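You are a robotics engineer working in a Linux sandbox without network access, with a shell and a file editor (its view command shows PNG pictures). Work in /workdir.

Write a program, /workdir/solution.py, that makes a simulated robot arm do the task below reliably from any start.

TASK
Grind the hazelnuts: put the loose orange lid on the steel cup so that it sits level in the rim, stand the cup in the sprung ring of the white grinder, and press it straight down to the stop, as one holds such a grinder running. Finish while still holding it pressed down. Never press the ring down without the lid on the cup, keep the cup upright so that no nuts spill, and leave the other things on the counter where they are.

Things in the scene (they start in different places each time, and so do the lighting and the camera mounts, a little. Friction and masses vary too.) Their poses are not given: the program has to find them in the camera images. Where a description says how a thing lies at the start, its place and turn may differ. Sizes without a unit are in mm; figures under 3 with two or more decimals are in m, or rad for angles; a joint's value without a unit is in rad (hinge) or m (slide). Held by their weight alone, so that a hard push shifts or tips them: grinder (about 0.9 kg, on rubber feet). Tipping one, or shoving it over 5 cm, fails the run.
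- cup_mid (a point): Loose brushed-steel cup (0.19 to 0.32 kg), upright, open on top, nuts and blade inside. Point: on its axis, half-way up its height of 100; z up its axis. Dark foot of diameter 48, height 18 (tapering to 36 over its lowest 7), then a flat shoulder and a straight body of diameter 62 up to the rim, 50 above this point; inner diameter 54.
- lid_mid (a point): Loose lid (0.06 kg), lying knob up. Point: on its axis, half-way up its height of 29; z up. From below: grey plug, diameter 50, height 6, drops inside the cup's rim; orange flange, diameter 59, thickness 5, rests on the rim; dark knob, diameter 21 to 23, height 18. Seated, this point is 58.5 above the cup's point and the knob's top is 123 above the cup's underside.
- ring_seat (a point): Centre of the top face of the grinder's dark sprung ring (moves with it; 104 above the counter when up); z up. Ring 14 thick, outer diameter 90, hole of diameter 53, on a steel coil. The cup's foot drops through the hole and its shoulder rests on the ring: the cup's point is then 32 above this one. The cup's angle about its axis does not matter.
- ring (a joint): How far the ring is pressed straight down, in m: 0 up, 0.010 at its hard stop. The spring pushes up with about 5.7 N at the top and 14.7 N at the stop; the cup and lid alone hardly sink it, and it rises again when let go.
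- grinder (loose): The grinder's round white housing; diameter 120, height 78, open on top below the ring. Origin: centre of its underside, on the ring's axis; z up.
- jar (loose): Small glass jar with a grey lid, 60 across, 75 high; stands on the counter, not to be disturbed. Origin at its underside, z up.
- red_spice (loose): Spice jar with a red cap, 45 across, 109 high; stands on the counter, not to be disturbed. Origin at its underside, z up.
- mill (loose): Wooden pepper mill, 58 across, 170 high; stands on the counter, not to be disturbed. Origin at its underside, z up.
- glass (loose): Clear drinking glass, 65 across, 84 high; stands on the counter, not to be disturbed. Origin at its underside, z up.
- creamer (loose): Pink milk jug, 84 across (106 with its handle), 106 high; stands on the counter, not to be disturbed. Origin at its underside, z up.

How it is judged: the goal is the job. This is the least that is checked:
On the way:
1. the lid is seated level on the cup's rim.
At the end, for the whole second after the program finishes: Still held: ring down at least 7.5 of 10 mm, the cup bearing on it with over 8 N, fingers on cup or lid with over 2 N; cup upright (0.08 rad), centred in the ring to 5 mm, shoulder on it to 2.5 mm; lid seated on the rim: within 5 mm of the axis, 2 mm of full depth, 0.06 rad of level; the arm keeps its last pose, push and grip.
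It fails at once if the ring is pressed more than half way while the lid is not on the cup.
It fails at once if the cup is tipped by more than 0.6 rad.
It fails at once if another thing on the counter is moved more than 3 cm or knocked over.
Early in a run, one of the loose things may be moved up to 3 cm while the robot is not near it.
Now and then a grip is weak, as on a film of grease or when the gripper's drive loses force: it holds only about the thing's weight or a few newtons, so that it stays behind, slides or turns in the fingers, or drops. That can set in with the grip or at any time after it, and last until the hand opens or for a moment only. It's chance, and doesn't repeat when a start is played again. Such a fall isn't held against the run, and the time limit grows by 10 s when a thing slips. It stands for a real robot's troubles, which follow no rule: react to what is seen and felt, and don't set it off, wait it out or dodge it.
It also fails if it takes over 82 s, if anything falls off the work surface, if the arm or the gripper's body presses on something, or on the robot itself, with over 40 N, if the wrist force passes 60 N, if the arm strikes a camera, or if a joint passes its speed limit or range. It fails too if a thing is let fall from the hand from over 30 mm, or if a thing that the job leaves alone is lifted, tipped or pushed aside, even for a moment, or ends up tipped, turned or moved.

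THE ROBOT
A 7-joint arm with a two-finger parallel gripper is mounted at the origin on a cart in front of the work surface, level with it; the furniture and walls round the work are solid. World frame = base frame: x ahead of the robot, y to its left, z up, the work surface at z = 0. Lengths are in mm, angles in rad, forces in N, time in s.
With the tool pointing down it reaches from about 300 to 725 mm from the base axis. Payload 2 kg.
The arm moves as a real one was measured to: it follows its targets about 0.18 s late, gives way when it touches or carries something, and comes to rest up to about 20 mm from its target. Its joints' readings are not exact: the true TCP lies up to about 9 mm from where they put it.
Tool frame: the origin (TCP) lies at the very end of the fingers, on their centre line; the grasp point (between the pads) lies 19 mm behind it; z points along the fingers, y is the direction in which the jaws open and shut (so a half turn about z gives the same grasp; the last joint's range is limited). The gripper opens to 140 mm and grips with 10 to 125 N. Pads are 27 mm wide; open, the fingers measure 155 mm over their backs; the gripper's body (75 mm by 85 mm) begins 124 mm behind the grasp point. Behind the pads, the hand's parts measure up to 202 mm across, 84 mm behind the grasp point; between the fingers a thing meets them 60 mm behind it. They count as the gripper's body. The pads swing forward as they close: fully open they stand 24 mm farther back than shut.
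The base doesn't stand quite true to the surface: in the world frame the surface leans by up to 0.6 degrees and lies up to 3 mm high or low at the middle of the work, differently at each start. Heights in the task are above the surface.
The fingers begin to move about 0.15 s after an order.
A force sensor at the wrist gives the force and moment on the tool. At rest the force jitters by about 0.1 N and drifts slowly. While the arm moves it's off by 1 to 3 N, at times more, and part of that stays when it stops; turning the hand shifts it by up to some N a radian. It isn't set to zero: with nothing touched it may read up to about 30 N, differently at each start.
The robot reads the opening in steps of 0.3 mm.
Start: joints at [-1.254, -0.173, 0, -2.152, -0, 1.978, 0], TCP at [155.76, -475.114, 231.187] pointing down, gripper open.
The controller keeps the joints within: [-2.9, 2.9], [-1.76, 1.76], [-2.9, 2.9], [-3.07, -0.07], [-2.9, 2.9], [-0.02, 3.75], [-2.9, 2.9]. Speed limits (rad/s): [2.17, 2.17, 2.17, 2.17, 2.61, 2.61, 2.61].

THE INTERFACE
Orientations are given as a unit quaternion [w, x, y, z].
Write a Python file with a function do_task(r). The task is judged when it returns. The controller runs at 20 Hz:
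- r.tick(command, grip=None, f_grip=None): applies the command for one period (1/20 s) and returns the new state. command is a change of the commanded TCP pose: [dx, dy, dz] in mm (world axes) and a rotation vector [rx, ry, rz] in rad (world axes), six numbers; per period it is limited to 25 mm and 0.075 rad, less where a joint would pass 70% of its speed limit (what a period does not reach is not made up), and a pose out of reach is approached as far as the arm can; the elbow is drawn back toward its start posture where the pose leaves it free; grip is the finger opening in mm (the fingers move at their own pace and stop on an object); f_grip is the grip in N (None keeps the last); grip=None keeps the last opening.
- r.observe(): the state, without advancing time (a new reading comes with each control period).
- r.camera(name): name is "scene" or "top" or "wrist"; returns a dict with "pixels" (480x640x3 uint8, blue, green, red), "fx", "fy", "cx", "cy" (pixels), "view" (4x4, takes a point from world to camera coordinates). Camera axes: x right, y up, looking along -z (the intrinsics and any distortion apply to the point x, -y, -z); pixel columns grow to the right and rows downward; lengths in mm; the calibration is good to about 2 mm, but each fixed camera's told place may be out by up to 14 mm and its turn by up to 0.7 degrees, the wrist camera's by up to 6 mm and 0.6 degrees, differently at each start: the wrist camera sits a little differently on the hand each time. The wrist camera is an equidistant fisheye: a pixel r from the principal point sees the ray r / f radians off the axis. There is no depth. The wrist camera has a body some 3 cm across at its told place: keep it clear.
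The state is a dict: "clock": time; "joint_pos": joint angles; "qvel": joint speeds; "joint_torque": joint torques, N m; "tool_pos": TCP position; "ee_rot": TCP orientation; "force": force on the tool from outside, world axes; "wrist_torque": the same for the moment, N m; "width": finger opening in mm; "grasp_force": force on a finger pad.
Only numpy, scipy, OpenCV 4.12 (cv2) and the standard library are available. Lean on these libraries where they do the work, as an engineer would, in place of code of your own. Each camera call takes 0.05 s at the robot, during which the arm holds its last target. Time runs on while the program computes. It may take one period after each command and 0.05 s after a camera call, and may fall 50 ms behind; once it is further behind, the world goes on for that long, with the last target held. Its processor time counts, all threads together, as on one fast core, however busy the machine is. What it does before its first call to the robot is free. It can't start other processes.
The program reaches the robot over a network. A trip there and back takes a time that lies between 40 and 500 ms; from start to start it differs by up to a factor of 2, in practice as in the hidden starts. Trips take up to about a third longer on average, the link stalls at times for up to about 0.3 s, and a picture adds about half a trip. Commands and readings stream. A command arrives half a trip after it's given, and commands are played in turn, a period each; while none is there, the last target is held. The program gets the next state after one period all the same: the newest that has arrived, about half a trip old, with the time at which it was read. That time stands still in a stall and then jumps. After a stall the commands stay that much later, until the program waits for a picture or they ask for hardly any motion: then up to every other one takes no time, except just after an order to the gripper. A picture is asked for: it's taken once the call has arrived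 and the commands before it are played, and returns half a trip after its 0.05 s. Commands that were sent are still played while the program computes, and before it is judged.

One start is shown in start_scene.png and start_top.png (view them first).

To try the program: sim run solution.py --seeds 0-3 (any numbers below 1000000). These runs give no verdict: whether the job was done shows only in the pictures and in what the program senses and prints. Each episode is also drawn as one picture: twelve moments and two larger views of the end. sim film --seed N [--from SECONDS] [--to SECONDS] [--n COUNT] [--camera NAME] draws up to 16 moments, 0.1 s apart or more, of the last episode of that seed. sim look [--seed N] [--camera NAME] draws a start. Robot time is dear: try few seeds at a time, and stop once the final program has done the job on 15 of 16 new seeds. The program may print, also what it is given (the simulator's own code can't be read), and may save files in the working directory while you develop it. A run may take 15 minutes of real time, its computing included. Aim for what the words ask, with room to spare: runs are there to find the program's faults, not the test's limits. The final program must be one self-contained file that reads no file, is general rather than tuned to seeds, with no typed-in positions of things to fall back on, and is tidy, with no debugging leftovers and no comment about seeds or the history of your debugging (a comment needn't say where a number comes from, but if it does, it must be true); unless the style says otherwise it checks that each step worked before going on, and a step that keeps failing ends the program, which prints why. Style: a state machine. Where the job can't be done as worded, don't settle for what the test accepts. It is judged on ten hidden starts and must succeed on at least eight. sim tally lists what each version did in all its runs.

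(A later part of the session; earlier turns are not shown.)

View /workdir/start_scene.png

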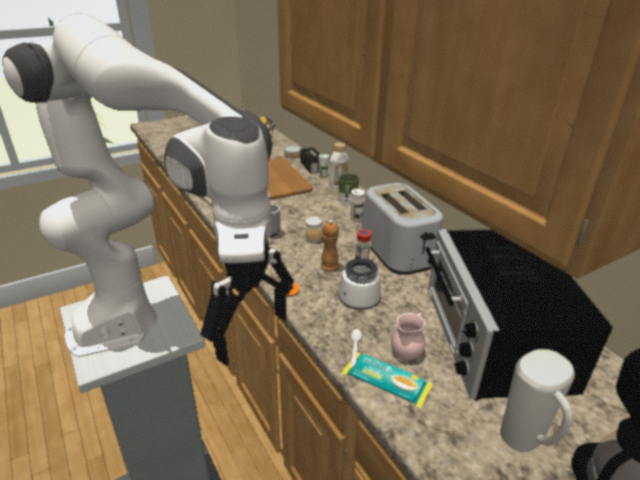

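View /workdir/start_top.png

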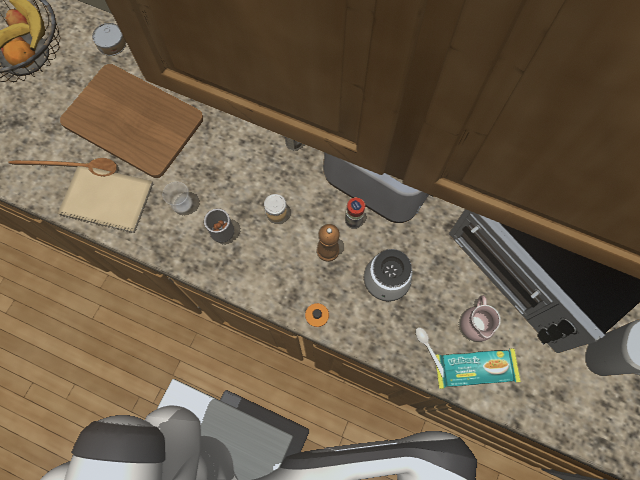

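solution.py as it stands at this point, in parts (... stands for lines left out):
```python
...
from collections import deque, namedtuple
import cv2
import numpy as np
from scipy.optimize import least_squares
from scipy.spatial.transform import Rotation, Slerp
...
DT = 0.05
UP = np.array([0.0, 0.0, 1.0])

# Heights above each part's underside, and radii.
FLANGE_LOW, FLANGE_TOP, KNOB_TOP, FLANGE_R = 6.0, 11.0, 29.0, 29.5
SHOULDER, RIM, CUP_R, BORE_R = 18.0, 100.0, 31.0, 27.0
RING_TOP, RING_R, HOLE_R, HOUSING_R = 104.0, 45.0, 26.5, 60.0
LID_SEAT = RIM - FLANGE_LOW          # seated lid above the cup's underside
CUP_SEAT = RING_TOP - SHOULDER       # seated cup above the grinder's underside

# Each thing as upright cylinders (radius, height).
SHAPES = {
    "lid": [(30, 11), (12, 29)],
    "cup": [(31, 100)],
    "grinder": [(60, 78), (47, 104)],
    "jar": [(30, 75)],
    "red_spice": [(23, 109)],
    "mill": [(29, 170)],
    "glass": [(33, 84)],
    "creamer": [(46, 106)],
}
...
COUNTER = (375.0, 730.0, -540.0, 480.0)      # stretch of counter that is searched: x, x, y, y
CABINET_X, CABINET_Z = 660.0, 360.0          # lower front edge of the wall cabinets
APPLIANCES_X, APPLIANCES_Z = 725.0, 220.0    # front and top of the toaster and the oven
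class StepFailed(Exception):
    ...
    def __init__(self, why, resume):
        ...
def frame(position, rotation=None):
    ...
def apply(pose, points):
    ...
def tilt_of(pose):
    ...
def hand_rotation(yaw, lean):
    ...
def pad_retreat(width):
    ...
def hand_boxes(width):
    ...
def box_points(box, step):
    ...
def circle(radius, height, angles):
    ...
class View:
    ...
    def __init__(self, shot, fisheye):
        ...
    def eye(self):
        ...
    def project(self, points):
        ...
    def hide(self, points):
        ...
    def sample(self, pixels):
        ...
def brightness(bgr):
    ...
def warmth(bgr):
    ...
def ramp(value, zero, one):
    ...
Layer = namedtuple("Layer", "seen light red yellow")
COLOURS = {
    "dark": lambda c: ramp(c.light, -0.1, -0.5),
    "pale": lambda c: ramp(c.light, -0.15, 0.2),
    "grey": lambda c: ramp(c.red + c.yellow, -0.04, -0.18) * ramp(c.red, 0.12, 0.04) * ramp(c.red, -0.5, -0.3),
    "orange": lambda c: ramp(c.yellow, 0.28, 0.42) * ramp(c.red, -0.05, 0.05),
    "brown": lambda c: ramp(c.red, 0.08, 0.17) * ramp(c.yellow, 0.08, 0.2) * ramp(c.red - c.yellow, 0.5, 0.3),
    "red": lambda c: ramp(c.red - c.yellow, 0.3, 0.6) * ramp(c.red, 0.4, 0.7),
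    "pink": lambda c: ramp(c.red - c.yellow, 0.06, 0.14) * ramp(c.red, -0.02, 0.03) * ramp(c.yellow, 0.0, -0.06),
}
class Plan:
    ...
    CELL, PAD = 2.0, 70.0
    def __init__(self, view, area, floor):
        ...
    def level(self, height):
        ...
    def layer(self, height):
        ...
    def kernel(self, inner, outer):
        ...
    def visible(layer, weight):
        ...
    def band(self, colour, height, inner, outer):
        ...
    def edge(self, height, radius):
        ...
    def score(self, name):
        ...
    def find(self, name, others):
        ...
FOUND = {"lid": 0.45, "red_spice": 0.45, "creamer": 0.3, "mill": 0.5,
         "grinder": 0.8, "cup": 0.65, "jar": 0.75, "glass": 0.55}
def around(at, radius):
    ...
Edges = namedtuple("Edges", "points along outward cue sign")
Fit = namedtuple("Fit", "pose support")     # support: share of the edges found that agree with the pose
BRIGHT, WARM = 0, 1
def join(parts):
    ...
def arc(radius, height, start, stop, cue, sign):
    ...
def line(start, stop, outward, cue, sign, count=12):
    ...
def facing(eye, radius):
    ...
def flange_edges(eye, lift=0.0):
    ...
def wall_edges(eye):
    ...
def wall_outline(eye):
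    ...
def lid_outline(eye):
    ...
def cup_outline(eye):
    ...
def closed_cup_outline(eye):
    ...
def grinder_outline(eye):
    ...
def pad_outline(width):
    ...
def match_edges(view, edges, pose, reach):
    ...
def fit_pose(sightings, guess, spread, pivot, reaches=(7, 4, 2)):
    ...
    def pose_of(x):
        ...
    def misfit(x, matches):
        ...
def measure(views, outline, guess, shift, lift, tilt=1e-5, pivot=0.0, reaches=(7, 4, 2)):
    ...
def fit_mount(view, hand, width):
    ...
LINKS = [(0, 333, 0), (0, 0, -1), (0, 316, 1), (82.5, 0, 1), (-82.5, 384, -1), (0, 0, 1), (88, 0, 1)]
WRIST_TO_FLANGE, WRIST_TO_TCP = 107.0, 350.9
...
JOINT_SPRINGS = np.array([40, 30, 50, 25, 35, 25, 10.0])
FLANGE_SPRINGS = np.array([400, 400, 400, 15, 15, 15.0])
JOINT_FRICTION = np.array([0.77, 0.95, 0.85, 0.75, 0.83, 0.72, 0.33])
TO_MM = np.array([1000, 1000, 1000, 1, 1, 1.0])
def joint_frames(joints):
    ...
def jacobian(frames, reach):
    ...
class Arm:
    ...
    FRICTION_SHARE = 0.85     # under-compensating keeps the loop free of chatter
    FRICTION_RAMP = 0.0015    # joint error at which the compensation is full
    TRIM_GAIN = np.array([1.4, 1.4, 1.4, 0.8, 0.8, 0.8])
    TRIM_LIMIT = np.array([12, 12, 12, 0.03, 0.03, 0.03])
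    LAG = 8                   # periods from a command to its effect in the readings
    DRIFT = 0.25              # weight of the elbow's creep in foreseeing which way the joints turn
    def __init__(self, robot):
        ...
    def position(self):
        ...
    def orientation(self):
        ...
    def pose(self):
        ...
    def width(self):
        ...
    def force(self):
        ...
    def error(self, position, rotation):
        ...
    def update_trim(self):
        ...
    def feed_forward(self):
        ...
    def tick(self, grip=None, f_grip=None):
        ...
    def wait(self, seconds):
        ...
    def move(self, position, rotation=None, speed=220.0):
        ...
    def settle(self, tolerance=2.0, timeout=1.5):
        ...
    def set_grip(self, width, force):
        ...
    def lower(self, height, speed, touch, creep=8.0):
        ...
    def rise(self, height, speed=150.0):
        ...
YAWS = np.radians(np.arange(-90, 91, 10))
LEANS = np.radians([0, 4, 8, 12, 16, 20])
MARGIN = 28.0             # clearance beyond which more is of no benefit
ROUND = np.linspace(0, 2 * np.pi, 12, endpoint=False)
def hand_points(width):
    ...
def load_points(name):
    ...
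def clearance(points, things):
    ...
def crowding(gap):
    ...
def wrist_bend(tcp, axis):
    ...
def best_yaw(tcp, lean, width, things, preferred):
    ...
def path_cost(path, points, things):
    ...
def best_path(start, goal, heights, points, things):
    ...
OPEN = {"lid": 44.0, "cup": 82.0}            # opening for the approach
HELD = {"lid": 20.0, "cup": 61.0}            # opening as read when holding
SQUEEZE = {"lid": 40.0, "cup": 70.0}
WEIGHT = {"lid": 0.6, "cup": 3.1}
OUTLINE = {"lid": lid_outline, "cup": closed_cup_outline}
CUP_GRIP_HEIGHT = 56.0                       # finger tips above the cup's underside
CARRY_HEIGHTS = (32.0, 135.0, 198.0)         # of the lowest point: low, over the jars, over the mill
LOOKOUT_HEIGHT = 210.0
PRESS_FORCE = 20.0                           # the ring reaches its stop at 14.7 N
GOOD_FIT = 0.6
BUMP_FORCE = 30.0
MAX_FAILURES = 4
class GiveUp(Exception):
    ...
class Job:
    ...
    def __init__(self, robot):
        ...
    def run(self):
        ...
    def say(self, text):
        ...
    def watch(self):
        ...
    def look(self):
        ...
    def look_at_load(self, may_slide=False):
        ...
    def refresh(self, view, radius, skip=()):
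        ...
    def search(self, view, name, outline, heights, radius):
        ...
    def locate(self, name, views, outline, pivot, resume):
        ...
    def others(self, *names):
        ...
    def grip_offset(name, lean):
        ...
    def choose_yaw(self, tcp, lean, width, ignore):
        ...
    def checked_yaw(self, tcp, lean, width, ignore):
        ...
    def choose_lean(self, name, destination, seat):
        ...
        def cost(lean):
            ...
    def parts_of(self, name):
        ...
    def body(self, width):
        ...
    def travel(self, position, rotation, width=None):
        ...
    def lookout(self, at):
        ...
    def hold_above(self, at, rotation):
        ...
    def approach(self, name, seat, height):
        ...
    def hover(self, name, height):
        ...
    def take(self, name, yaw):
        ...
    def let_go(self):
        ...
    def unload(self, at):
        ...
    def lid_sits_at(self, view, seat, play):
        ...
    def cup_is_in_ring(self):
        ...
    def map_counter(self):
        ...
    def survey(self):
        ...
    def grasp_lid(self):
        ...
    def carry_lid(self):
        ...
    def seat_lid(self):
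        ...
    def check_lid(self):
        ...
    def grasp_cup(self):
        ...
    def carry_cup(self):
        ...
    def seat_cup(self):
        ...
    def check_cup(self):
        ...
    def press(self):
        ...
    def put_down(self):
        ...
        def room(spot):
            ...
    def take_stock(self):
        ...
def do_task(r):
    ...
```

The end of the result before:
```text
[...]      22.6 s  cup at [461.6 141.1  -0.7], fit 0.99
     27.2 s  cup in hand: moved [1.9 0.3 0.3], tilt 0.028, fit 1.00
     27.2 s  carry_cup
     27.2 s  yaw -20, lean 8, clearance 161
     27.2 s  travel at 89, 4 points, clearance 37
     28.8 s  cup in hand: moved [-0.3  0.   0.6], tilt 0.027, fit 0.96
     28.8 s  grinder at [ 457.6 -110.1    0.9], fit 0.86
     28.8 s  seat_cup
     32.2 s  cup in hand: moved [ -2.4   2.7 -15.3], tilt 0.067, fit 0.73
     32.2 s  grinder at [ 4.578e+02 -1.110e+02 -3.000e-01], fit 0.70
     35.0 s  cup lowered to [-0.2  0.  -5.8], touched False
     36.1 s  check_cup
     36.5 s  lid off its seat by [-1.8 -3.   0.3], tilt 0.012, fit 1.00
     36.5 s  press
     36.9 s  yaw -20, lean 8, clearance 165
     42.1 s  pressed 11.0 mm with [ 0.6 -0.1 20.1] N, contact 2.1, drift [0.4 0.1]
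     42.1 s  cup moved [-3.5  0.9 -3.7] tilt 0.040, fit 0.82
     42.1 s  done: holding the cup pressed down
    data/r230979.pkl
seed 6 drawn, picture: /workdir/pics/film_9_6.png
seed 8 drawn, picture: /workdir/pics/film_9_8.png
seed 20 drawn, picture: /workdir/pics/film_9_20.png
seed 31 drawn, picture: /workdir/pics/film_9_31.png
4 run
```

```bash
cd /workdir; cat > util.py <<'E'
import sys,pickle
from solution import *
np.set_printoptions(precision=2,suppress=True,linewidth=220)
def views(fn):
    rec=pickle.load(open(f'data/r{fn}.pkl','rb'));out=[]
    c,s=rec['pics'][0][1:3];H0=frame(s['tool_pos'],Rotation.from_quat(s['ee_rot'],scalar_first=True));told=c['view']@H0
    mount=fit_mount(View(c,True),H0,s['width']).pose
    for n,c,s,th,load,grip,say in rec['pics'][2:]:
        if n!='wrist':continue
        v=View(c,True);v.hand=np.linalg.inv(v.view)@told;v.view=told@mount@np.linalg.inv(v.hand);v.th,v.load,v.grip,v.say,v.state=th,load,grip,say,s
        for b in hand_boxes(s['width']):v.hide(apply(v.hand,box_points(b,35)))
        out.append(v)
    return out
def crop(v,at,edges=(),half=70,k=5,g=.7):
    im=cv2.resize((255*(v.bgr/255)**g).astype('u1'),None,fx=k,fy=k,interpolation=cv2.INTER_CUBIC)
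    for e,pose in edges:
        for p in v.project(apply(pose,e.points)):cv2.circle(im,tuple((p*k+k/2-.5).round().astype(int)),1,(255,0,0),-1)
        for p in match_edges(v,e,pose,2)[1]:cv2.circle(im,tuple((p*k+k/2-.5).round().astype(int)),1,(0,255,0),-1)
    im=cv2.copyMakeBorder(im,*[half*k]*4,0);c=(v.project(at)*k).astype(int).clip(0,[639*k,479*k]);return im[c[1]:c[1]+2*half*k,c[0]:c[0]+2*half*k]
E
cat > b1.py <<'E'
from util import *
rows=[]
for fn in(287163,248493,230979):
    V=views(fn);row=[];cup=V[4].th['cup']
    for v in V[3:5]:
        l=measure([v],lid_outline,v.hand@v.grip,3,4,.03,10);e=lid_outline(apply(np.linalg.inv(l.pose),v.eye))
        row.append(crop(v,l.pose[:3,3],[(e,l.pose)],50,7)) if v is V[3] else 0
        v.hide(apply(l.pose,load_points('lid')))
        f=measure([v],cup_outline,frame(cup),5,5,.008,100);print(fn,apply(f.pose,100*UP),f.pose[:2,2],f.support,v.eye-cup)
        row.append(crop(v,cup+85*UP,[(cup_outline(v.eye-cup),f.pose)],70,5))
    rows.append(np.hstack(row))
cv2.imwrite('o.png',np.vstack(rows))
E
python3 b1.py
```

View /workdir/o.png

```text
287163 [462.25 -27.64 105.2 ] [-0.01  0.01] 0.9807692307692307 [-96.02  96.75 253.96]
287163 [463.74 -29.36 106.  ] [-0.02  0.  ] 0.9912280701754386 [-118.19   -5.17  345.51]
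248493 [ 578.5  -332.34  107.09] [-0.02  0.  ] 0.9698492462311558 [-106.55  -86.1   338.13]
248493 [ 576.96 -332.38  109.72] [-0.03  0.01] 0.9609375 [-141.03  -27.9   332.98]
230979 [461.24 141.85 102.07] [-0.03 -0.02] 0.9538461538461539 [-108.89 -150.95  262.74]
230979 [460.29 140.83 103.57] [-0.03 -0.01] 0.9663865546218487 [-111.2   -30.86  351.75]
```

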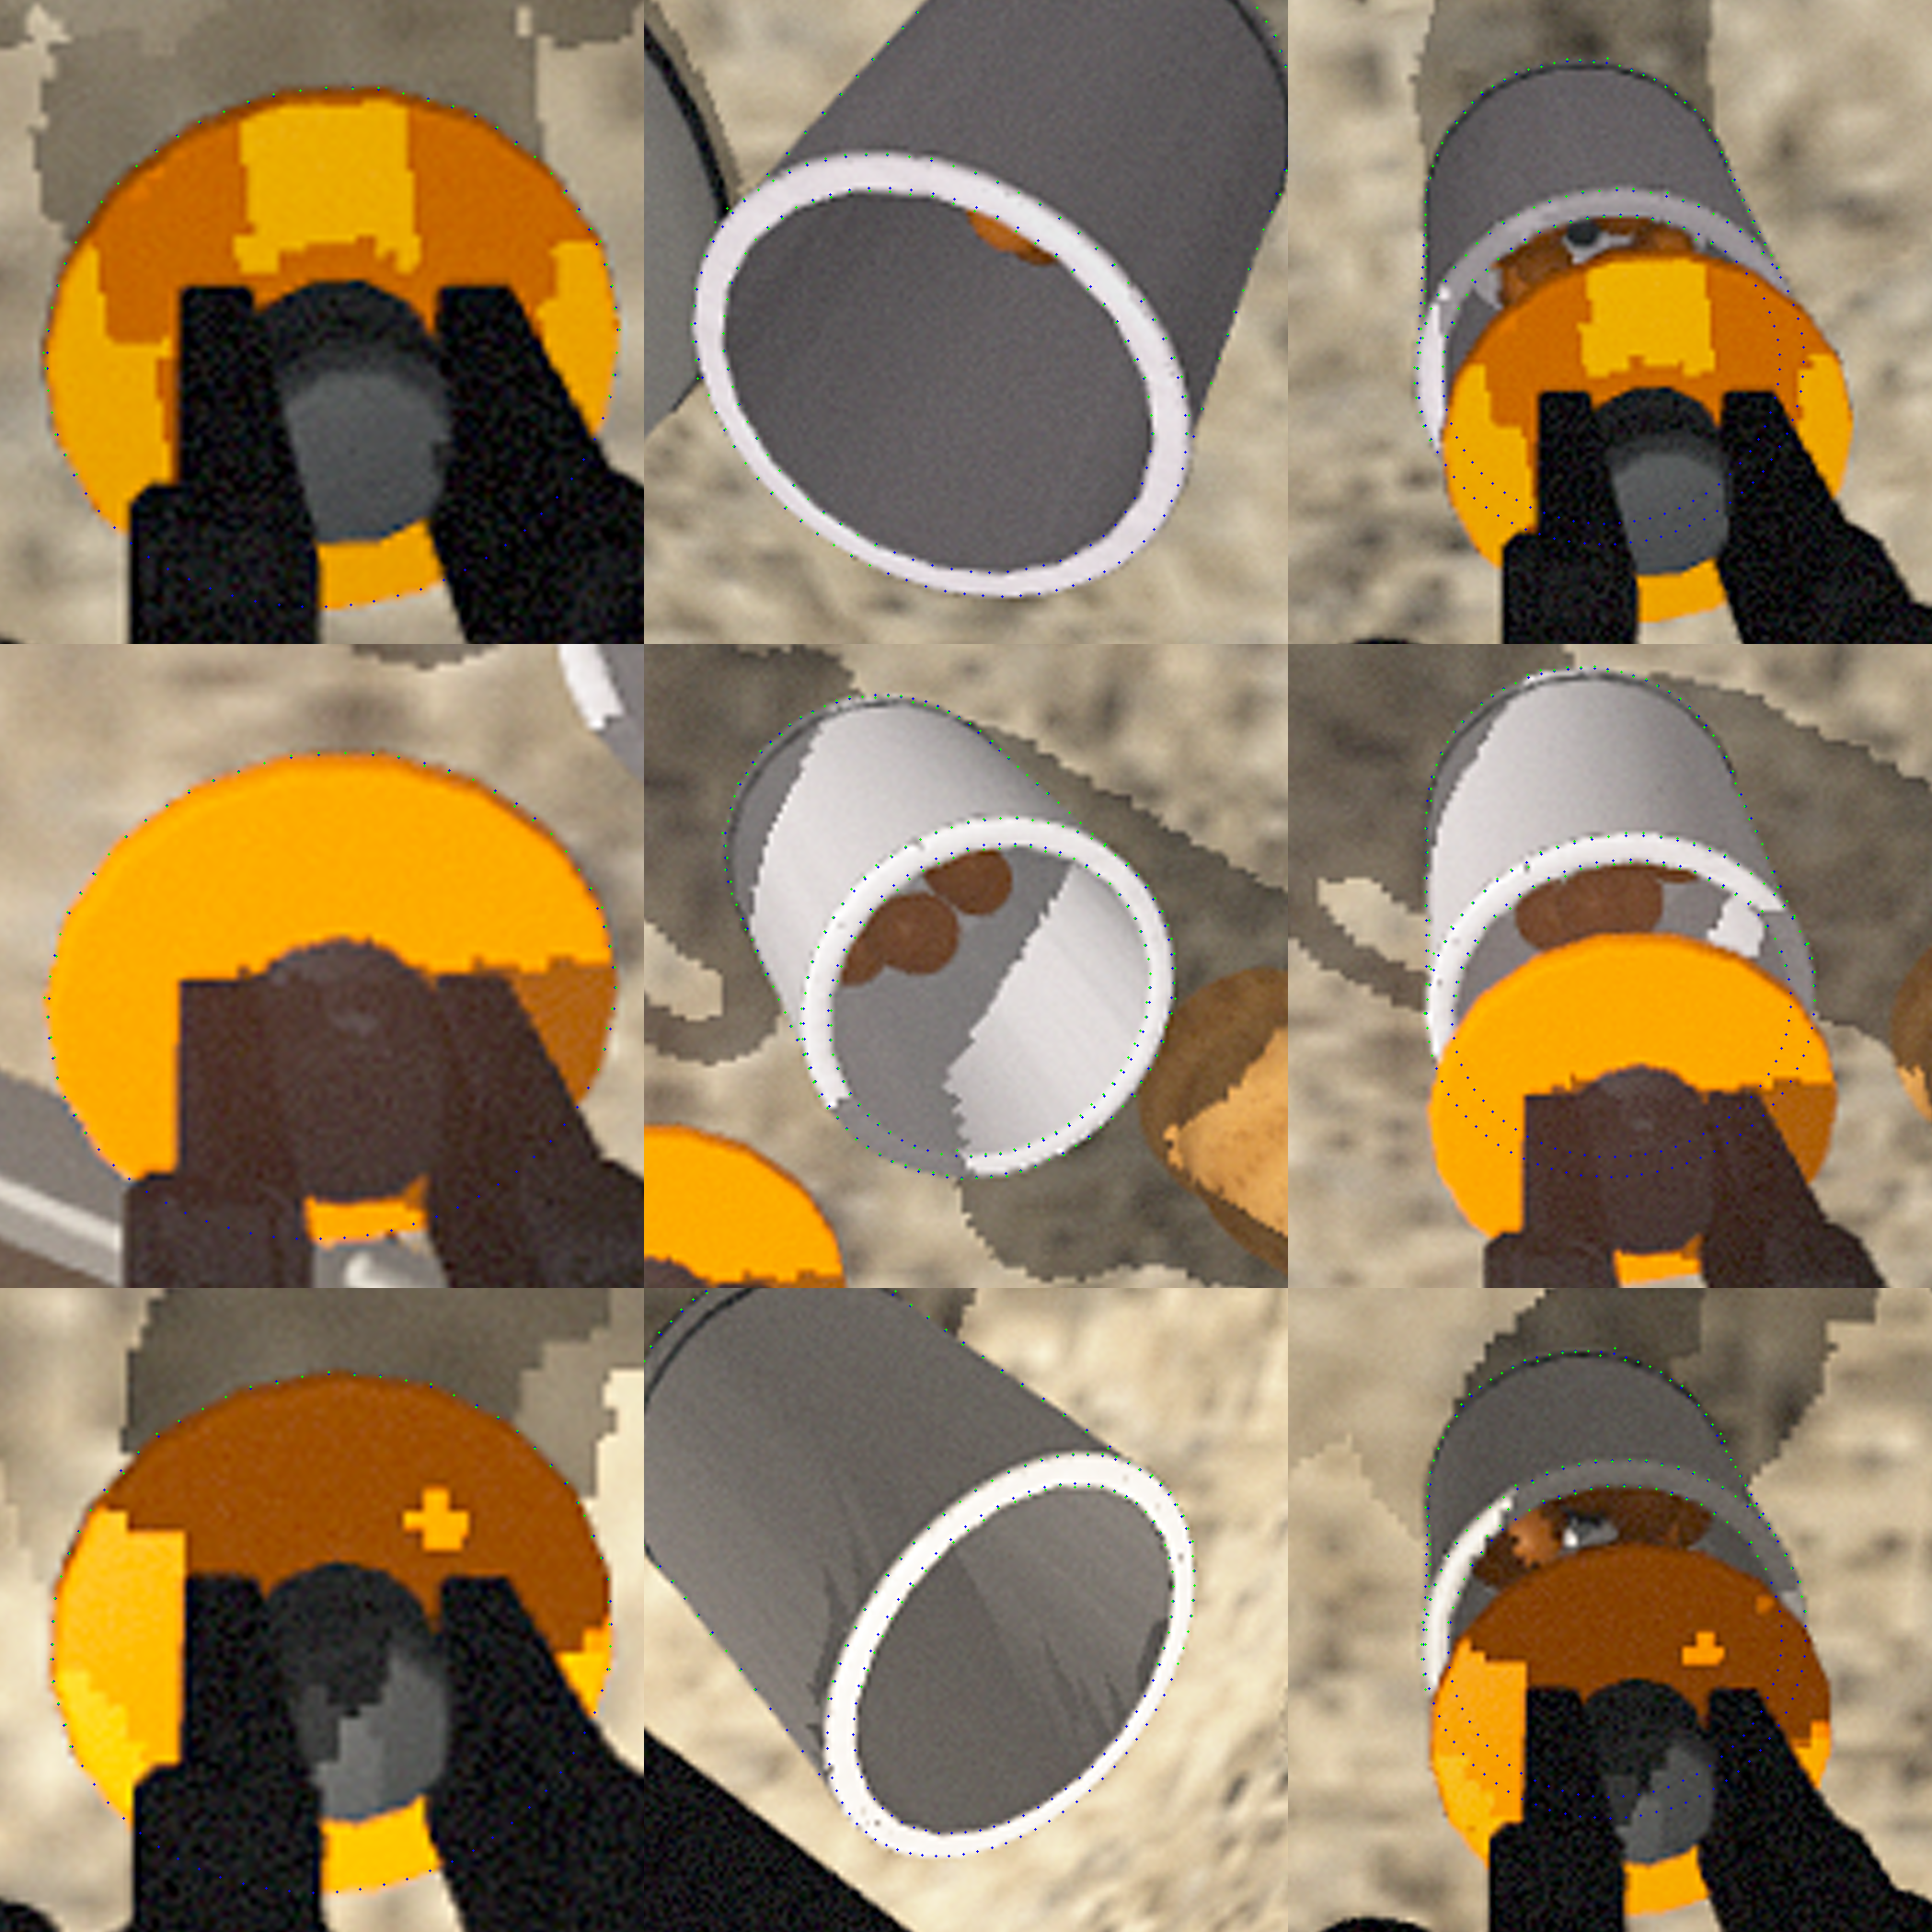

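```bash
cd /workdir; cat > b2.py <<'E'
from util import *
def sub(kind):
    def o(eye):
        near,half=facing(eye,CUP_R);w=wall_edges(eye)
        I=[arc(BORE_R,RIM,0,2*np.pi,BRIGHT,1)];O=[arc(CUP_R,RIM,near-half,near+half,BRIGHT,-1),arc(CUP_R,RIM,near+half,near-half+2*np.pi,WARM,1)]
        return join({'in':I,'out':O,'rim':I+O,'rim+side':I+O+w[:2]}[kind])
    return o
for fn in(230256,223148,287163,248493,230979):
    V=views(fn);cup=V[4].th['cup'];print(fn,'floor by lid',measure([V[1]],lid_outline,frame(V[1].th['lid']),5,5,.008,8).pose[:3,3])
    for i,v in enumerate(V[3:],3):
        if v.load=='lid':
            l=measure([v],lid_outline,v.hand@v.grip,3,4,.03,10);v.hide(apply(l.pose,load_points('lid')));o=''
            for k in('in','out','rim','rim+side'):
                f=measure([v],sub(k),frame(cup),5,15,.008,100);o+=f' {k} {apply(f.pose,100*UP)-cup-100*UP}'
            near,half=facing(v.eye-cup,CUP_R);f=measure([v],sub('rim+side'),frame(cup),5,15,.003,100)
            pts,pix,nor,_=match_edges(v,wall_edges(v.eye-cup)[2],f.pose,4);d=((v.project(apply(f.pose,pts+UP))-v.project(apply(f.pose,pts)))*nor).sum(1);r=((pix-v.project(apply(f.pose,pts)))*nor).sum(1)
            print(i,o,'bottom dz %.1f'%(r@d/(d@d)),'| lid in tool',(np.linalg.inv(v.hand)@l.pose)[:3,3])
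        else:
            l=measure([v],lid_outline,frame(cup+94*UP),4,15,.008,8);print(i,'seated lid',l.pose[:3,3]-cup-94*UP);break
E
python3 b2.py
```

```text
230256 floor by lid [594.27  33.44   0.63]
3  in [ 0.23  0.05 -0.36] out [-0.82 -0.33  1.54] rim [-0.31 -0.09  0.6 ] rim+side [ 0.02  0.01 -0.02] bottom dz 0.7 | lid in tool [-4.46  0.04 15.75]
4  in [-1.78  0.88  3.99] out [-1.48  0.78  1.83] rim [-1.49  0.77  2.42] rim+side [-1.27  0.68  2.21] bottom dz 3.1 | lid in tool [-4.45 -0.   15.86]
5 seated lid [ 0.51 -1.1  -1.92]
223148 floor by lid [454.18 320.18   1.19]
3  in [ 0.56  0.13 -0.82] out [-1.82 -0.48  3.37] rim [-0.77 -0.25  1.49] rim+side [ 0.14  0.06 -0.25] bottom dz -2.2 | lid in tool [-4.72 -0.22 18.91]
4  in [-1.24  0.77  2.35] out [-1.52  0.73  1.68] rim [-1.38  0.76  1.81] rim+side [-0.71  0.61  0.8 ] bottom dz 4.6 | lid in tool [-4.93 -0.11 18.62]
5 seated lid [ 0.76 -0.21 -2.55]
287163 floor by lid [492.59 308.09   4.27]
3  in [-0.34  0.6   1.1 ] out [-1.26  1.45  2.12] rim [-1.03  1.36  2.08] rim+side [-0.1   0.15  0.21] bottom dz 0.9 | lid in tool [-2.93 -0.13 16.23]
4  in [ 1.32 -1.69  1.38] out [ 0.01 -1.5   4.2 ] rim [ 0.12 -1.52  4.23] rim+side [ 1.18 -1.66  2.32] bottom dz -7.8 | lid in tool [-2.86 -0.21 16.44]
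5  in [ 1.47 -1.8   0.89] out [ 0.45 -1.73  2.8 ] rim [ 0.08 -1.72  4.23] rim+side [ 1.3  -1.76  1.66] bottom dz 4.7 | lid in tool [-2.67 -0.23 16.36]
6  in [ 1.46 -1.71  1.  ] out [ 0.44 -1.72  2.88] rim [ 0.18 -1.68  4.04] rim+side [ 0.78 -1.7   3.53] bottom dz 4.4 | lid in tool [-2.64 -0.24 16.39]
7  in [ 0.61 -1.71  3.25] out [ 0.11 -1.66  3.77] rim [ 0.05 -1.66  4.36] rim+side [ 0.62 -1.65  3.96] bottom dz 4.2 | lid in tool [-2.51 -0.25 16.55]
248493 floor by lid [447.14 187.28   1.74]
3  in [ 0.7   0.53 -1.1 ] out [-0.87 -0.66  1.98] rim [-0.32 -0.29  0.84] rim+side [-0.15 -0.14  0.42] bottom dz 2.3 | lid in tool [-7.54 -0.2  18.  ]
4  in [-0.25  0.39  0.09] out [-2.18 -0.16  2.77] rim [-2.06 -0.11  3.3 ] rim+side [-1.84 -0.1   3.69] bottom dz -5.8 | lid in tool [-7.48 -0.33 18.19]
5  in [ 0.08  0.32 -0.29] out [-2.26 -0.18  3.18] rim [-2.04 -0.07  3.61] rim+side [-1.84 -0.08  3.82] bottom dz -2.7 | lid in tool [-7.44 -0.3  18.17]
6 seated lid [ 3.14  0.68 -2.85]
230979 floor by lid [ 570.15 -104.78    2.77]
3  in [ 0.33  0.72 -0.62] out [-1.34 -2.02  1.9 ] rim [-1.71 -3.09  3.21] rim+side [-0.3  -0.48  0.46] bottom dz 1.2 | lid in tool [-2.83 -0.21 18.59]
4  in [-10.83  -2.64  29.87] out [-1.33 -0.98  1.36] rim [-1.43 -1.12  2.15] rim+side [-0.91 -1.    1.51] bottom dz 10.4 | lid in tool [-2.75 -0.19 18.37]
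5 seated lid [ 0.1  -0.98 -2.07]
```

```bash
cd /workdir; cat > b3.py <<'E'
from util import *
for fn in sys.argv[1:]:
    rec=pickle.load(open(f'data/r{fn}.pkl','rb'));T=rec['ticks']
    for i,t in [x for x in rec['say'] if x[1].startswith('lid lowered')][:2]:
        print(fn,t);f0=np.mean([x[0]['force'] for x in T[i-45:i-35]],0);m0=np.mean([x[0]['wrist_torque'] for x in T[i-45:i-35]],0)
        for x in T[i-26:i+8:2]:print('  ',x[0]['clock'].__round__(2),x[0]['tool_pos']-np.r_[T[i-3][1][:2],T[i-1][0]['tool_pos'][2]],round(x[1][2]-T[i-1][0]['tool_pos'][2],1),x[0]['force']-f0,x[0]['wrist_torque']-m0)
E
python3 b3.py 248493 223148 287163
```

```text
248493 lid lowered to [ 0.7 -0.3  4.1], touched True
   19.27 [-1.    0.63 14.06] 7.9 [ 0.24 -0.11  0.01] [0.01 0.01 0.01]
   19.38 [-0.68  0.7  12.44] 6.4 [-0.42 -0.08  0.04] [0.01 0.01 0.  ]
   19.48 [-0.42  0.69 10.96] 4.9 [-0.11 -0.18 -0.1 ] [0.02 0.01 0.  ]
   19.57 [-0.22  0.67  9.61] 3.4 [ 0.37 -0.17  0.12] [ 0.01  0.   -0.  ]
   19.68 [-0.07  0.54  8.02] 1.9 [ 0.08 -0.33 -0.05] [ 0.   -0.01  0.01]
   19.78 [0.04 0.47 6.53] 0.4 [ 0.34 -0.27 -0.06] [0.01 0.01 0.  ]
   19.88 [0.14 0.4  5.05] -0.7 [-0.02 -0.02  0.22] [ 0.01  0.   -0.  ]
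   19.98 [0.21 0.37 3.56] -1.6 [ 0.42 -0.33  0.04] [ 0.    0.02 -0.  ]
   20.08 [0.27 0.37 2.09] -2.4 [0.19 0.01 0.05] [0.01 0.   0.  ]
   20.18 [0.18 0.2  0.8 ] -3.2 [ 0.2  -0.27 -0.21] [ 0.02  0.01 -0.  ]
   20.28 [ 0.21 -0.13  0.01] -4.0 [-0.16  0.36  0.73] [ 0.07 -0.06  0.01]
   20.38 [ 0.46 -0.27  0.11] -4.8 [-0.17 -0.07  0.86] [ 0.04 -0.01  0.02]
   20.48 [ 0.53 -0.29  0.03] -5.6 [-0.28  0.24  1.16] [0.04 0.02 0.01]
   20.58 [ 0.72 -0.3  -0.05] 1.3 [-0.54  0.25  1.33] [0.03 0.01 0.  ]
   20.68 [ 0.9  -0.36 -0.1 ] 9.4 [-0.48 -0.04  1.46] [0.02 0.01 0.  ]
   20.78 [ 0.98 -0.48 -0.07] 19.2 [-0.42  0.32  1.  ] [0.07 0.03 0.01]
   20.88 [ 0.96 -0.81  1.42] 23.9 [-0.94 -0.17 -0.84] [0.01 0.05 0.  ]
248493 lid lowered to [-0.3 -1.5 -2. ], touched False
   23.77 [1.23 1.85 7.7 ] 4.2 [-0.37  0.08 -0.08] [ 0.02 -0.02  0.01]
   23.88 [0.89 1.42 6.24] 3.4 [ 0.13 -0.29 -0.08] [ 0.03 -0.    0.01]
   23.98 [ 0.07 -0.04  5.28] 2.6 [ 0.34  0.13 -0.18] [ 0.12 -0.15  0.03]
   24.07 [-0.81 -1.54  4.65] 1.8 [ 0.55  0.02 -0.22] [ 0.1  -0.09  0.01]
   24.18 [-1.43 -2.49  3.93] 1.0 [ 0.41 -0.02  0.16] [ 0.07 -0.09  0.01]
   24.27 [-1.38 -2.49  3.16] 0.2 [ 0.3  -0.    0.31] [ 0.07 -0.08 -0.  ]
   24.38 [-0.38 -1.14  2.4 ] -0.6 [0.05 0.01 0.07] [ 0.07 -0.1   0.02]
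   24.48 [1.02 0.69 1.66] -1.0 [ 0.06  0.43 -0.06] [ 0.06 -0.11  0.01]
   24.57 [1.41 1.71 0.65] -1.0 [-0.02  0.1   0.02] [ 0.01 -0.01  0.  ]
   24.68 [1.42 1.34 0.14] -1.0 [-0.18  0.34  0.64] [ 0.07 -0.06  0.01]
   24.76 [1.16 0.66 0.19] -1.0 [-0.08  0.33  0.71] [ 0.05 -0.08  0.01]
   24.87 [ 0.42 -0.41  0.07] -1.0 [0.27 0.26 0.11] [ 0.08 -0.09  0.01]
   24.96 [-0.08 -1.18  0.02] -1.0 [-0.26 -0.06 -0.05] [ 0.09 -0.08  0.02]
   25.07 [-0.31 -1.53 -0.01] -1.0 [0.05 0.22 0.2 ] [ 0.1  -0.11  0.  ]
   25.17 [-0.13 -1.22  0.  ] -1.0 [0.07 0.19 0.02] [ 0.06 -0.13  0.01]
   25.27 [ 0.19 -0.66  0.02] -1.0 [ 0.35 -0.12  1.21] [ 0.01 -0.22  0.01]
   25.38 [ 0.22 -0.36 -0.2 ] 4.1 [-0.05  0.12  0.64] [ 0.   -0.07 -0.01]
223148 lid lowered to [ 1.4 -0.1  0.6], touched True
   24.77 [-0.36  0.08 11.6 ] 5.3 [-0.39 -0.11  0.15] [-0. -0. -0.]
   24.88 [-0.37  0.05 10.05] 3.9 [0.21 0.05 0.48] [0.   0.   0.01]
   24.98 [-0.32  0.06  8.59] 2.7 [0.17 0.35 0.06] [-0.   -0.01 -0.01]
   25.07 [-0.21  0.14  7.15] 1.9 [ 0.16  0.35 -0.08] [ 0.   -0.01 -0.  ]
   25.18 [-0.09  0.24  5.72] 1.1 [ 0.01  0.48 -0.06] [0.01 0.   0.  ]
   25.27 [-0.04  0.29  4.45] 0.3 [0.62 0.3  0.3 ] [ 0.01 -0.01  0.  ]
   25.37 [0.16 0.18 3.68] -0.5 [0.33 0.23 0.41] [ 0.02 -0.08  0.01]
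   25.47 [0.61 0.08 3.39] -1.3 [0.18 0.57 0.76] [ 0.04 -0.08  0.02]
   25.57 [0.81 0.   3.34] -2.1 [0.12 0.08 0.75] [ 0.01 -0.06  0.01]
   25.68 [ 0.96 -0.07  3.14] -2.9 [ 0.26 -0.03  0.67] [ 0.02 -0.09  0.  ]
   25.77 [0.94 0.02 2.21] -3.6 [0.41 0.32 0.09] [ 0.03 -0.13  0.01]
   25.88 [0.91 0.19 0.72] -3.6 [ 0.63 -0.03  0.19] [-0.02 -0.13  0.  ]
   25.98 [ 1.3   0.06 -0.03] -3.6 [0.05 0.17 1.5 ] [-0.01 -0.11  0.  ]
   26.06 [ 1.32 -0.14  0.02] 0.0 [0.02 0.33 1.54] [ 0.03 -0.1   0.01]
   26.06 [ 1.32 -0.14  0.02] 0.0 [0.02 0.33 1.54] [ 0.03 -0.1   0.01]
   26.27 [ 1.24 -0.28  0.01] 0.0 [0.18 0.38 1.41] [ 0.05 -0.13  0.03]
   26.38 [ 1.23 -0.28  0.  ] 5.0 [0.2  0.43 1.09] [ 0.06 -0.13  0.03]
287163 lid lowered to [ 0.4 -0.1  5.8], touched True
   20.15 [ 0.34  0.8  18.08] 10.3 [0.11 0.46 0.38] [ 0.01 -0.   -0.01]
   20.38 [ 0.37  0.5  14.47] 8.8 [-0.15  0.28 -0.07] [-0. -0. -0.]
   20.48 [ 0.26  0.34 13.25] 7.3 [ 0.12  0.27 -0.01] [-0.01  0.    0.  ]
   20.57 [ 0.26  0.26 12.67] 5.8 [ 0.2  -0.03  0.24] [-0.01  0.01 -0.01]
   20.67 [ 0.4   0.28 12.01] 4.3 [-0.09 -0.07  0.3 ] [-0.01  0.   -0.  ]
   20.77 [ 0.39  0.25 10.81] 2.8 [ 0.17 -0.12  0.34] [-0.    0.01 -0.  ]
   20.88 [0.28 0.15 9.32] 1.3 [-0.16 -0.12  0.29] [ 0.01  0.01 -0.  ]
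   20.98 [0.16 0.06 7.71] -0.2 [-0.08  0.31  0.07] [-0.  0. -0.]
   21.07 [0.09 0.02 6.25] -1.6 [ 0.22 -0.07  0.01] [-0.01 -0.   -0.  ]
   21.17 [ 0.06 -0.    4.72] -2.7 [ 0.02 -0.17 -0.08] [-0.01 -0.   -0.01]
   21.27 [ 0.01 -0.03  3.09] -3.5 [ 0.2   0.23 -0.2 ] [-0.01  0.01 -0.  ]
   21.38 [-0.03 -0.05  1.62] -4.3 [0.44 0.14 0.19] [-0. -0. -0.]
   21.48 [-0.03 -0.07  0.19] -5.1 [-0.09  0.13  1.27] [-0.04 -0.   -0.  ]
   21.57 [ 0.56 -0.11  0.03] 1.2 [-0.38  0.02  1.81] [ 0.    0.1  -0.01]
   21.67 [ 0.7  -0.11 -0.  ] 8.7 [-0.46  0.15  1.76] [-0.02  0.09 -0.01]
   21.77 [ 0.82 -0.13 -0.19] 17.8 [-0.63  0.07  2.55] [-0.01  0.15  0.  ]
   21.88 [ 0.91 -0.13 -0.31] 22.2 [-0.51  0.07  2.95] [-0.02  0.18 -0.01]
287163 lid lowered to [ 0.7 -0.3  5.9], touched True
   24.09 [-1.59  0.43 17.75] 12.4 [ 0.14 -0.42 -0.07] [-0.01  0.   -0.01]
   24.19 [-1.62  0.41 16.03] 10.9 [-0.05  0.02  0.26] [-0.01 -0.01 -0.  ]
   24.28 [-1.52  0.3  14.57] 9.4 [ 0.2 -0.4  0.1] [-0.01 -0.01  0.  ]
   24.39 [-1.3   0.13 12.97] 7.9 [ 0.16 -0.11  0.34] [-0.01 -0.    0.  ]
   24.49 [-1.08 -0.04 11.51] 6.4 [-0.01 -0.1   0.04] [-0.01 -0.01 -0.01]
   24.59 [-0.87 -0.1  10.04] 4.9 [ 0.21 -0.23  0.21] [-0.02 -0.01 -0.01]
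   24.69 [-0.66  0.04  8.54] 3.4 [-0.23 -0.07  0.1 ] [-0.01 -0.   -0.01]
   24.79 [-0.49  0.14  7.03] 1.9 [-0.52 -0.07  0.19] [-0.01  0.   -0.01]
   24.89 [-0.31  0.16  5.54] 0.4 [ 0.21 -0.02  0.2 ] [ 0.    0.   -0.01]
   24.99 [-0.18  0.15  4.04] -1.1 [ 0.3  -0.29 -0.02] [-0.01  0.    0.01]
   25.08 [-0.08  0.1   2.68] -2.3 [0.19 0.17 0.01] [-0.    0.01 -0.  ]
   25.18 [-0.   -0.05  1.19] -3.2 [-0.05  0.32  0.41] [-0.   -0.   -0.01]
   25.29 [ 0.45 -0.23 -0.  ] -4.0 [-0.46  0.37  2.35] [ 0.04  0.12 -0.  ]
   25.39 [ 0.88 -0.31  0.03] 1.2 [-0.19  0.23  1.93] [ 0.01  0.09 -0.01]
   25.49 [ 1.03 -0.28 -0.18] 8.7 [-0.51 -0.23  2.4 ] [-0.06  0.12 -0.01]
   25.58 [ 1.12 -0.26 -0.33] 17.7 [-0.69 -0.2   2.8 ] [-0.1   0.17 -0.01]
   25.68 [ 1.06 -0.22 -0.13] 22.1 [ 0.04 -0.06 -0.28] [-0.02 -0.06 -0.01]
```

```bash
cd /workdir; cat > b4.py <<'E'
from util import *
def rim(eye):
    near,half=facing(eye,CUP_R)
    return join([arc(BORE_R,RIM,0,2*np.pi,BRIGHT,1),arc(CUP_R,RIM,near-half,near+half,BRIGHT,-1),arc(CUP_R,RIM,near+half,near-half+2*np.pi,WARM,1)]+wall_edges(eye)[:2])
def outer(eye):
    near,half=facing(eye,CUP_R);return join([arc(CUP_R,RIM,near-half,near+half,BRIGHT,-1)]+wall_edges(eye)[:2])
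ims=[]
for fn in(230256,223148,248493,230979):
    V=views(fn);cup=V[4].th['cup'];k=[i for i,v in enumerate(V) if i>3 and v.load is None][0];v=V[k]
    l=measure([v],lid_outline,frame(cup+94*UP),4,15,.008,8);at=l.pose[:3,3]-94*UP
    ims.append(crop(v,at+100*UP,[(outer(v.eye-at),frame(at))],55,9))
    v.hide(apply(l.pose,load_points('lid'))*1)
    v.hidden[:]=0
    c=measure([v],outer,frame(at),4,.01,.003,100,(3,2,2));print(fn,'lid',at-cup,'cup',apply(c.pose,100*UP)-100*UP-cup,c.support)
    h=V[k-1];l=measure([h],lid_outline,h.hand@h.grip,3,4,.03,10);h.hide(apply(l.pose,load_points('lid')))
    for o in(rim,outer):c=measure([h],o,frame(np.r_[cup[:2],at[2]]),4,.01,.003,100);print('   hover at that z',apply(c.pose,100*UP)-100*UP-cup)
cv2.imwrite('o.png',np.vstack([np.hstack(ims[:2]),np.hstack(ims[2:])]))
for fn in(230256,223148,287163,248493,230979):
    T=pickle.load(open(f'data/r{fn}.pkl','rb'))['ticks'];V=np.array([t[0]['qvel'] for t in T]);Q=np.array([t[0]['joint_torque'] for t in T])
    print(fn,[[np.median(Q[m,k]).round(2) if m.any() else None for m in((V[:,k]>.015)&(V[:,k]<.1),(V[:,k]<-.015)&(V[:,k]>-.1))] for k in(0,6)])
E
python3 b4.py
```

View /workdir/o.png

```text
230256 lid [ 0.51 -1.1  -1.92] cup [-0.38  0.24 -1.92] 0.9642857142857143
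   hover at that z [-0.11  0.52 -1.92]
   hover at that z [-0.25  0.58 -1.92]
223148 lid [ 0.76 -0.21 -2.55] cup [ 0.13  0.34 -2.55] 1.0
   hover at that z [ 0.32  0.48 -2.55]
   hover at that z [ 0.18  0.48 -2.55]
248493 lid [ 3.14  0.68 -2.85] cup [ 0.05  0.17 -2.85] 0.9824561403508771
   hover at that z [ 0.61  0.35 -2.85]
   hover at that z [ 0.37  0.24 -2.85]
230979 lid [ 0.1  -0.98 -2.07] cup [ 0.04 -0.71 -2.07] 0.9622641509433962
   hover at that z [-0.14 -0.79 -2.07]
   hover at that z [-0.16 -0.67 -2.07]
230256 [[np.float64(0.78), np.float64(-0.93)], [np.float64(0.33), np.float64(-0.32)]]
223148 [[np.float64(0.82), np.float64(-1.0)], [np.float64(0.34), np.float64(-0.32)]]
287163 [[np.float64(0.77), np.float64(-0.87)], [np.float64(0.31), np.float64(-0.33)]]
248493 [[np.float64(0.97), np.float64(-1.02)], [np.float64(0.33), np.float64(-0.33)]]
230979 [[np.float64(0.78), np.float64(-1.0)], [np.float64(0.33), np.float64(-0.31)]]
```

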